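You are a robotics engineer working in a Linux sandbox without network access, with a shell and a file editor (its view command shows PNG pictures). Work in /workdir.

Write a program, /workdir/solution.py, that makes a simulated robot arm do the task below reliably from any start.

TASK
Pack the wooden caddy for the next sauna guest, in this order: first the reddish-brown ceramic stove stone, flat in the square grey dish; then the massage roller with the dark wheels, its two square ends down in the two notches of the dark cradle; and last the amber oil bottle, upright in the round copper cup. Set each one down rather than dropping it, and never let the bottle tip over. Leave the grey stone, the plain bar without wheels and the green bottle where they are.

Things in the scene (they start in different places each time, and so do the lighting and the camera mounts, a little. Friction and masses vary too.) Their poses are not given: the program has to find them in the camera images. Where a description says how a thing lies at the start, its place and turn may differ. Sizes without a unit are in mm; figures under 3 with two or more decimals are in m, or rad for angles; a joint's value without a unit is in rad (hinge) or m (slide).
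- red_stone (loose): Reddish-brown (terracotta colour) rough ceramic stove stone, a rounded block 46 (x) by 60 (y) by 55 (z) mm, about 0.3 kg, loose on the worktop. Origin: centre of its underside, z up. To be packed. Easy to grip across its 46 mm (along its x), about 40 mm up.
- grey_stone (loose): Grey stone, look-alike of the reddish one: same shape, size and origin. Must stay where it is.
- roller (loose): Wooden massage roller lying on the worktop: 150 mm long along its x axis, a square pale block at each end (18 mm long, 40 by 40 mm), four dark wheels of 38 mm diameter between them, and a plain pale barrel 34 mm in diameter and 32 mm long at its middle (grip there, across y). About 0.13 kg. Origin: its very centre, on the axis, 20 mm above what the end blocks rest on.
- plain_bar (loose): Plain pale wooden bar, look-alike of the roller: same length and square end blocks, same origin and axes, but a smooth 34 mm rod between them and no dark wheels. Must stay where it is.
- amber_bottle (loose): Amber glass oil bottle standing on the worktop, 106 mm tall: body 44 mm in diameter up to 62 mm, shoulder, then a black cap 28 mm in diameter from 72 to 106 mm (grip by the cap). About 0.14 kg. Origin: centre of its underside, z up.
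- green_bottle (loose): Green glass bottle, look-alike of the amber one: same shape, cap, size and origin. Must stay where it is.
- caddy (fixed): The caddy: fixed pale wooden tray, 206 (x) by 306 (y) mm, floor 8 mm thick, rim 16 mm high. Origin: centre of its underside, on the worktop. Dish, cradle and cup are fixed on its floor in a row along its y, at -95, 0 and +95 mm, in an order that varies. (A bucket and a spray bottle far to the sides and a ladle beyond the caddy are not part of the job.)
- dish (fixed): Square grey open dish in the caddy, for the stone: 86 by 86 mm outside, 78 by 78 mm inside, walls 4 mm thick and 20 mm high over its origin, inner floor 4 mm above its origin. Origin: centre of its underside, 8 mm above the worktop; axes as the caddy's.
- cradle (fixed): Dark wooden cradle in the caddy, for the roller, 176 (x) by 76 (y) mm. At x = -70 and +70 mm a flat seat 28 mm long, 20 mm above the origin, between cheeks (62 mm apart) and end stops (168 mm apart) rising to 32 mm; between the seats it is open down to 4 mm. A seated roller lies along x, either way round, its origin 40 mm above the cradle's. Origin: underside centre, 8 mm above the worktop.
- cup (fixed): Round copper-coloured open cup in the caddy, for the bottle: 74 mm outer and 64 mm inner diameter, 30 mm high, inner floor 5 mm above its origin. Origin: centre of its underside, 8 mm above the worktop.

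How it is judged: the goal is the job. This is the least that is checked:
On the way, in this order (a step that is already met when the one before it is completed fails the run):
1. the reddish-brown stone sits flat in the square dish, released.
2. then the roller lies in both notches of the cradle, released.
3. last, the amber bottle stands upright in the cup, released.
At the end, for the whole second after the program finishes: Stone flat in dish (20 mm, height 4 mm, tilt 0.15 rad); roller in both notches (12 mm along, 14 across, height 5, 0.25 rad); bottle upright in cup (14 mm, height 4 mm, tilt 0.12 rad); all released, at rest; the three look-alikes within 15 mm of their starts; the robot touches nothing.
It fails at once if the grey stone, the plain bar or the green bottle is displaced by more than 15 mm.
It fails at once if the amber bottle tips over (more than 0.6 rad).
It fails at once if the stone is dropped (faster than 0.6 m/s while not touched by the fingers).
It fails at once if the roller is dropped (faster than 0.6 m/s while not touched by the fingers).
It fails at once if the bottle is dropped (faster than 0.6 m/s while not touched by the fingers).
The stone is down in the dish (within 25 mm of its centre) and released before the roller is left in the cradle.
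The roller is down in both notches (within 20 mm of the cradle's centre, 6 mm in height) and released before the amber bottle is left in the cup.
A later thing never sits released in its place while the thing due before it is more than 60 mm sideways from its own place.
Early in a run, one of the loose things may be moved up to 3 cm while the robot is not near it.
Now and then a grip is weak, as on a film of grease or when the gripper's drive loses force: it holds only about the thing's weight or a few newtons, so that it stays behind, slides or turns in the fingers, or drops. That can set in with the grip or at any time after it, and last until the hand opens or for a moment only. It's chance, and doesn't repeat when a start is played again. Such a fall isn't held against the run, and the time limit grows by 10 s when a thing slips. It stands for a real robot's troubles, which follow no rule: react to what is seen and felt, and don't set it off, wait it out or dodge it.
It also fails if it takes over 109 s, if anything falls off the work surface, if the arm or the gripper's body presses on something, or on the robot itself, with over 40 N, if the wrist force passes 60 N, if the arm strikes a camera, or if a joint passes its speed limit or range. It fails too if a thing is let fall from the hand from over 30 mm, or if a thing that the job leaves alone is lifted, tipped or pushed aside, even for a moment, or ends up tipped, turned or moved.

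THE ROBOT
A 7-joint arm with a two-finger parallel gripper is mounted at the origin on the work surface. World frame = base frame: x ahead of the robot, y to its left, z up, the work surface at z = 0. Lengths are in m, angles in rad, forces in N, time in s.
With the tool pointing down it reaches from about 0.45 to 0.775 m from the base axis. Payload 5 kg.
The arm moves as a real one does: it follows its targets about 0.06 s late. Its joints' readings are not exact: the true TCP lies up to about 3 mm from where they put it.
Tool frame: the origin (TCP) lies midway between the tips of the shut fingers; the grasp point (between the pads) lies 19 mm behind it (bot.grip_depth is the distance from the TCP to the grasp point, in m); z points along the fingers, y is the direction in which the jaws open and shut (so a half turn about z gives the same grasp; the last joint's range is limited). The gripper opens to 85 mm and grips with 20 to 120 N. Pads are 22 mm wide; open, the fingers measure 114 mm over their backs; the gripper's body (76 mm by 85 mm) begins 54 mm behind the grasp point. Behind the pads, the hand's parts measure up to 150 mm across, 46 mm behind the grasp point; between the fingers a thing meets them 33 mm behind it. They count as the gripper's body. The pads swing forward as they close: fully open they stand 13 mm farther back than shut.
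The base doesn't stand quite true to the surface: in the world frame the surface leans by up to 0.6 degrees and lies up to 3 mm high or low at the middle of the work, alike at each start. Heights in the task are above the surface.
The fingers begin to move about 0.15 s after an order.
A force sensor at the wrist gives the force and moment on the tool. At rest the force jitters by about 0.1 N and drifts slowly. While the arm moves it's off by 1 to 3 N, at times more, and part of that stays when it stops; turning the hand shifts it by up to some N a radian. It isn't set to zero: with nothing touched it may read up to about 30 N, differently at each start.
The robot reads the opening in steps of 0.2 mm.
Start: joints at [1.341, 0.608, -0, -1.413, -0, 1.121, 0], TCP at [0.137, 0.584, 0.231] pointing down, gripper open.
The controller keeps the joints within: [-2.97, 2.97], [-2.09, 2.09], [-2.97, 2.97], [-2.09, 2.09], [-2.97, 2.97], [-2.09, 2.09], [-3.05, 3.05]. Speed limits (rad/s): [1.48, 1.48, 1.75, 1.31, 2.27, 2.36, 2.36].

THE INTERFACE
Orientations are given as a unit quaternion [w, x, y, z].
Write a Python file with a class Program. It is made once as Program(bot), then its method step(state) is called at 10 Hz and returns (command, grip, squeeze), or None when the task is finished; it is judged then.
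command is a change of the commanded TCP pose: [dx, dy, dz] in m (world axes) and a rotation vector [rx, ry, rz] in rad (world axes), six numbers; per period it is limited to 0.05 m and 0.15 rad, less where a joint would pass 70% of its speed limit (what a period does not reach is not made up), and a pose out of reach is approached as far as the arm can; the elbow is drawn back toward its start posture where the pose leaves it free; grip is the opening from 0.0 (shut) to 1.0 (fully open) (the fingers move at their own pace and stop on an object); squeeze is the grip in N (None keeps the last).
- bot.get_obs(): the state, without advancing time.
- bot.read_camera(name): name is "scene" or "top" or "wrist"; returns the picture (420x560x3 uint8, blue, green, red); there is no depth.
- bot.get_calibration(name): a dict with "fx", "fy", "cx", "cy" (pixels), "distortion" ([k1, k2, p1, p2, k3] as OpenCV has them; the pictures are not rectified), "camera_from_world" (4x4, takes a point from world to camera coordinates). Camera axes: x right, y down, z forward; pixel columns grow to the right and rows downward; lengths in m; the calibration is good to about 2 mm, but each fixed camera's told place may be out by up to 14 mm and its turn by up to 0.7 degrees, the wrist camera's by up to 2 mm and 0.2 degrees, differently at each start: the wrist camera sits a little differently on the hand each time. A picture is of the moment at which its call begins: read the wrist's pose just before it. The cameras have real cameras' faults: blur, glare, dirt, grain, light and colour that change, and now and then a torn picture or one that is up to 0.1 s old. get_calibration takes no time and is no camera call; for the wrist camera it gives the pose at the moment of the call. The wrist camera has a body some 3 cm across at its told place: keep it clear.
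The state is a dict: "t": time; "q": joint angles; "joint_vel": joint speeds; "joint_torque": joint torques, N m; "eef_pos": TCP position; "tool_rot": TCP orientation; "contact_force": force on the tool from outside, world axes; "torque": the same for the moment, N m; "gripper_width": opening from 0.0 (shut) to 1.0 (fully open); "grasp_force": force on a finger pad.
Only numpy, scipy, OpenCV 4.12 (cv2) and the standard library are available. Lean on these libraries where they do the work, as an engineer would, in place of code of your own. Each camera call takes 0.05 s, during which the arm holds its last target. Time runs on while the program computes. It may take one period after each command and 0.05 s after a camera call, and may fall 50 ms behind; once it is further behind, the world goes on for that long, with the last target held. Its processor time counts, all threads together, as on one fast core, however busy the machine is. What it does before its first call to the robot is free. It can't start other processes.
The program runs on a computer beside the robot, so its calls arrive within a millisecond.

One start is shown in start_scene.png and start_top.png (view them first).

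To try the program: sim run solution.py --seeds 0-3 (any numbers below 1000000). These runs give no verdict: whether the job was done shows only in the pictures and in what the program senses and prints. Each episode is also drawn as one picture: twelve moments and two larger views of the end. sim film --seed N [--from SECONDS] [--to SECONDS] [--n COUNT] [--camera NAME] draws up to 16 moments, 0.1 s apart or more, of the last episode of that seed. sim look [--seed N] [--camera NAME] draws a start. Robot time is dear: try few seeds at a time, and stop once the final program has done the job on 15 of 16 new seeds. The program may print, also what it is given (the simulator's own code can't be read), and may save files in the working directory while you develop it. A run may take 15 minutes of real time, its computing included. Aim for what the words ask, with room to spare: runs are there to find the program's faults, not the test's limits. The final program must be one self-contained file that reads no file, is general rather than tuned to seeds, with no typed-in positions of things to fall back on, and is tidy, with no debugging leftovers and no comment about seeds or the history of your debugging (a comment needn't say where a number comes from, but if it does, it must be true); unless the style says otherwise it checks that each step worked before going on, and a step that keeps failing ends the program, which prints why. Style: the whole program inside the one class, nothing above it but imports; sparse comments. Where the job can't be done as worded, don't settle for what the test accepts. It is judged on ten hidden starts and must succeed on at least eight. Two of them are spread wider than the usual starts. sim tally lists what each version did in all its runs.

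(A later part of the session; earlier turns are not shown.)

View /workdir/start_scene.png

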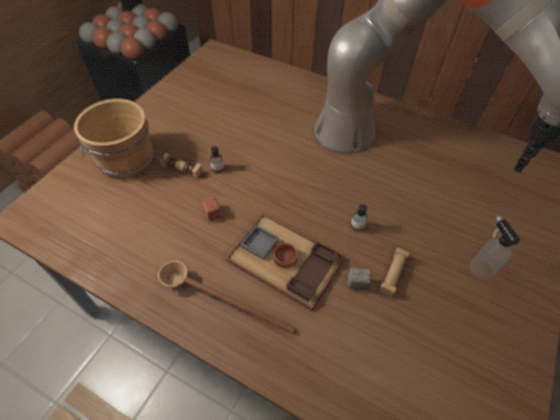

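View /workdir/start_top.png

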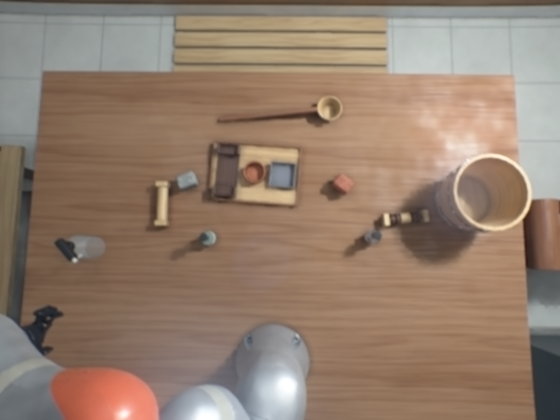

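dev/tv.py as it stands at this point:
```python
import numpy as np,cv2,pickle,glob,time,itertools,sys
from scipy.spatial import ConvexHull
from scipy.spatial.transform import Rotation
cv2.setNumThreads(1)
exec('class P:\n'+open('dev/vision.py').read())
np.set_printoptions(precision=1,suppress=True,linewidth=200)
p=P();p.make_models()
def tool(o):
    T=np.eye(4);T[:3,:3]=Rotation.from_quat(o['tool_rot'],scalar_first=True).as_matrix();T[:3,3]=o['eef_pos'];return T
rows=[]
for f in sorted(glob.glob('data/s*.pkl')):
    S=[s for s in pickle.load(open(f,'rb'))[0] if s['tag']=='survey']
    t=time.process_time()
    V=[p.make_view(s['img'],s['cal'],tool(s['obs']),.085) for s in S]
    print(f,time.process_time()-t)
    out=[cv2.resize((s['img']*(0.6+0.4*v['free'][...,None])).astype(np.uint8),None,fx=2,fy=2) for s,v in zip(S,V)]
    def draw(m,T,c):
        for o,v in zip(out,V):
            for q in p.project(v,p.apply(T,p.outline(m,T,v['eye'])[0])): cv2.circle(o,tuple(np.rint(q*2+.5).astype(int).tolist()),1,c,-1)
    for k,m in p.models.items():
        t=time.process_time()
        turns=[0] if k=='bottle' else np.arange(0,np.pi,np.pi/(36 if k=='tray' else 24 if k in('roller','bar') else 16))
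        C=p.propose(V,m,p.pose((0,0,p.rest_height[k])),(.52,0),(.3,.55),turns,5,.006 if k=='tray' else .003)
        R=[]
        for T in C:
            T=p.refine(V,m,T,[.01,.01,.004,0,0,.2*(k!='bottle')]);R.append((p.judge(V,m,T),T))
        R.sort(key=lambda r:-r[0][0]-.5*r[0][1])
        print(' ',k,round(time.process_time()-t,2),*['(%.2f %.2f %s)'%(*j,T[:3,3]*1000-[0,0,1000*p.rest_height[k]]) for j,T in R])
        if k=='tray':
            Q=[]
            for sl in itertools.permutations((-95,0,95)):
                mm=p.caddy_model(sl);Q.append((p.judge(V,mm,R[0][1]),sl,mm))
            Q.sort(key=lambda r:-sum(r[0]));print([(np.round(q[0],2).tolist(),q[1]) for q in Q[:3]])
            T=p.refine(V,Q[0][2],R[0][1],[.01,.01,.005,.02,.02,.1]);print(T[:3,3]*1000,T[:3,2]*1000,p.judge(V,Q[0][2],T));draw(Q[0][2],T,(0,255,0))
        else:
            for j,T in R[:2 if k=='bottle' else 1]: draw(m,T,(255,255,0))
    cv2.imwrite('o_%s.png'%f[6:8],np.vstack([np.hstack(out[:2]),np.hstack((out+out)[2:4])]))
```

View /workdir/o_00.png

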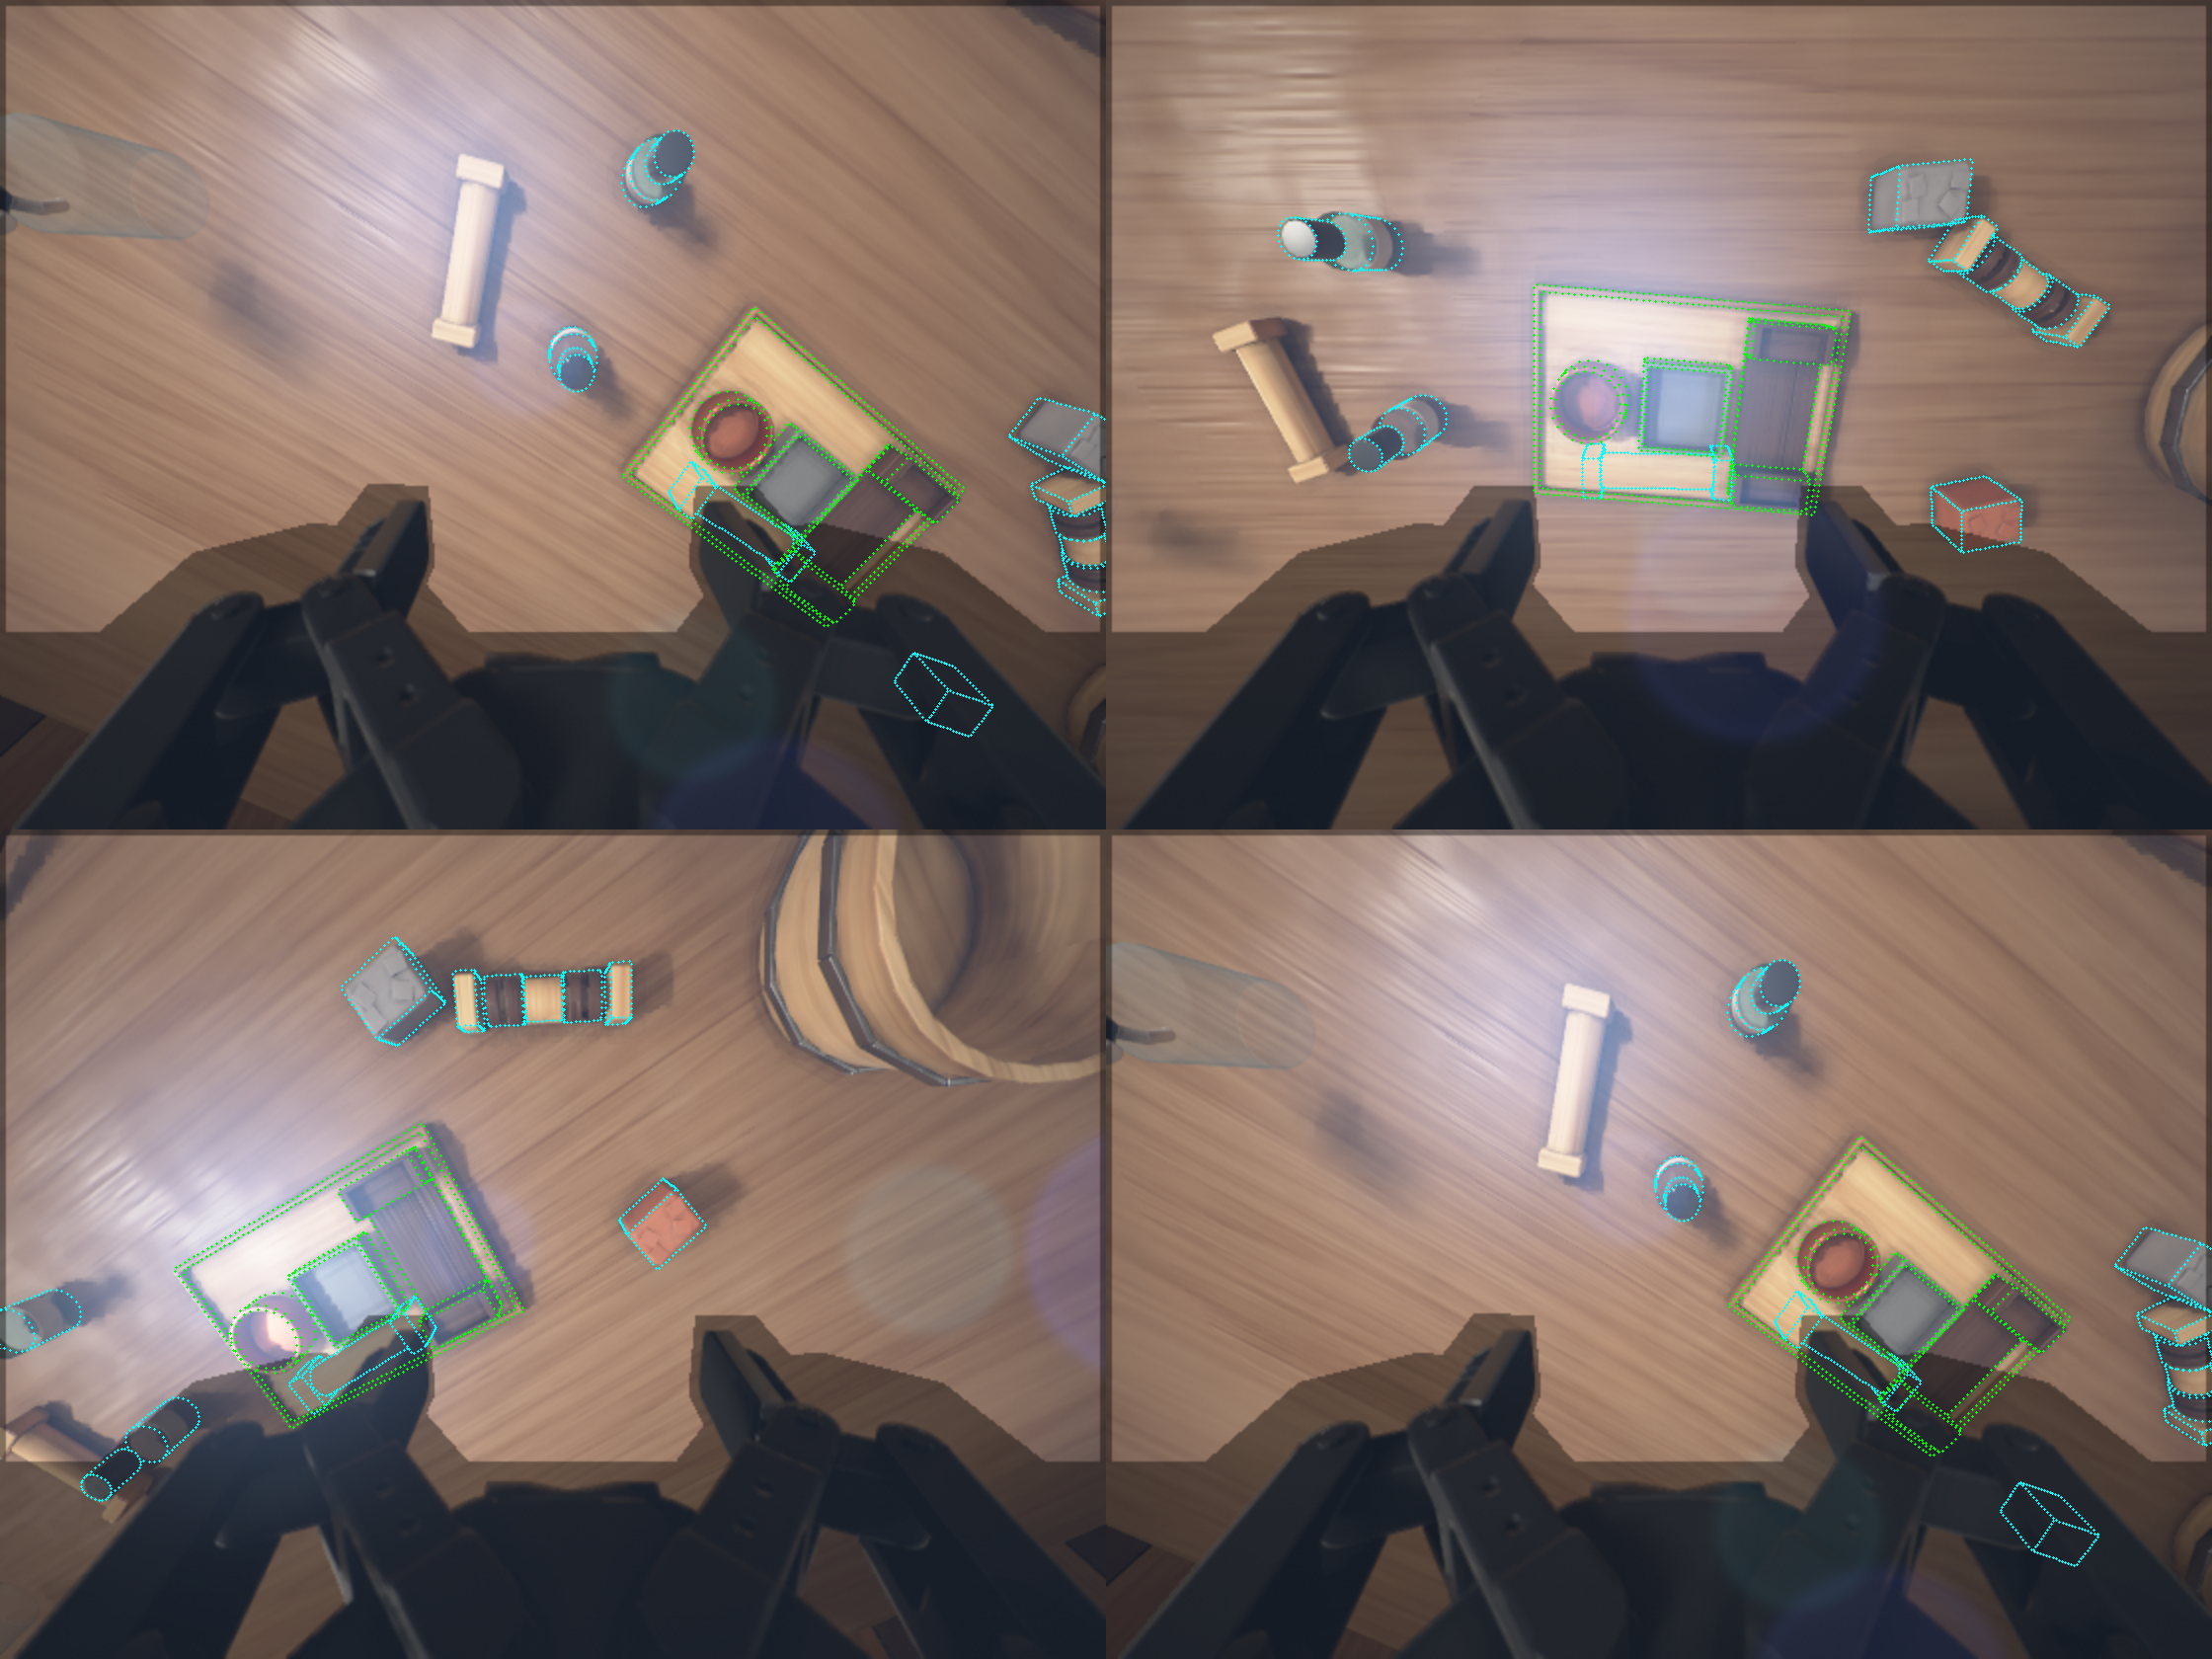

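```bash
cd /workdir; cat > dev/tb.py <<'E'
exec(open('dev/tv.py').read().split('rows=[]')[0])
np.set_printoptions(precision=3)
T_=[]
for f in sorted(glob.glob('data/s*.pkl')):
    A=pickle.load(open(f,'rb'))[0]
    S=[s for s in A if s['tag']!='survey2']
    V=[p.make_view(s['img'],s['cal'],tool(s['obs']),.085) for s in S]
    for v in V[:2]: v['free'][:]=1
    row=[]
    for vi,yc in ((0,-.6),(4,-.6),(0,.55),(2,.55)):
      for z in (.17 if yc<0 else .22,):
        H=V[vi]['P']@np.array([[0,-.001,.65],[-.001,0,yc+.2],[0,0,z],[0,0,1]])
        row.append(cv2.warpPerspective(S[vi]['img'],H,(400,400),flags=cv2.INTER_LINEAR|cv2.WARP_INVERSE_MAP))
    H=V[2]['P']@np.array([[0,-.001,.65],[-.001,0,.75],[0,0,0],[0,0,1]])
    row.append(cv2.warpPerspective(S[2]['img'],H,(400,400),flags=cv2.INTER_LINEAR|cv2.WARP_INVERSE_MAP))
    T_.append(np.hstack(row))
cv2.imwrite('m.png',np.vstack(T_[:4]))
E
python3 dev/tb.py
```

View /workdir/m.png

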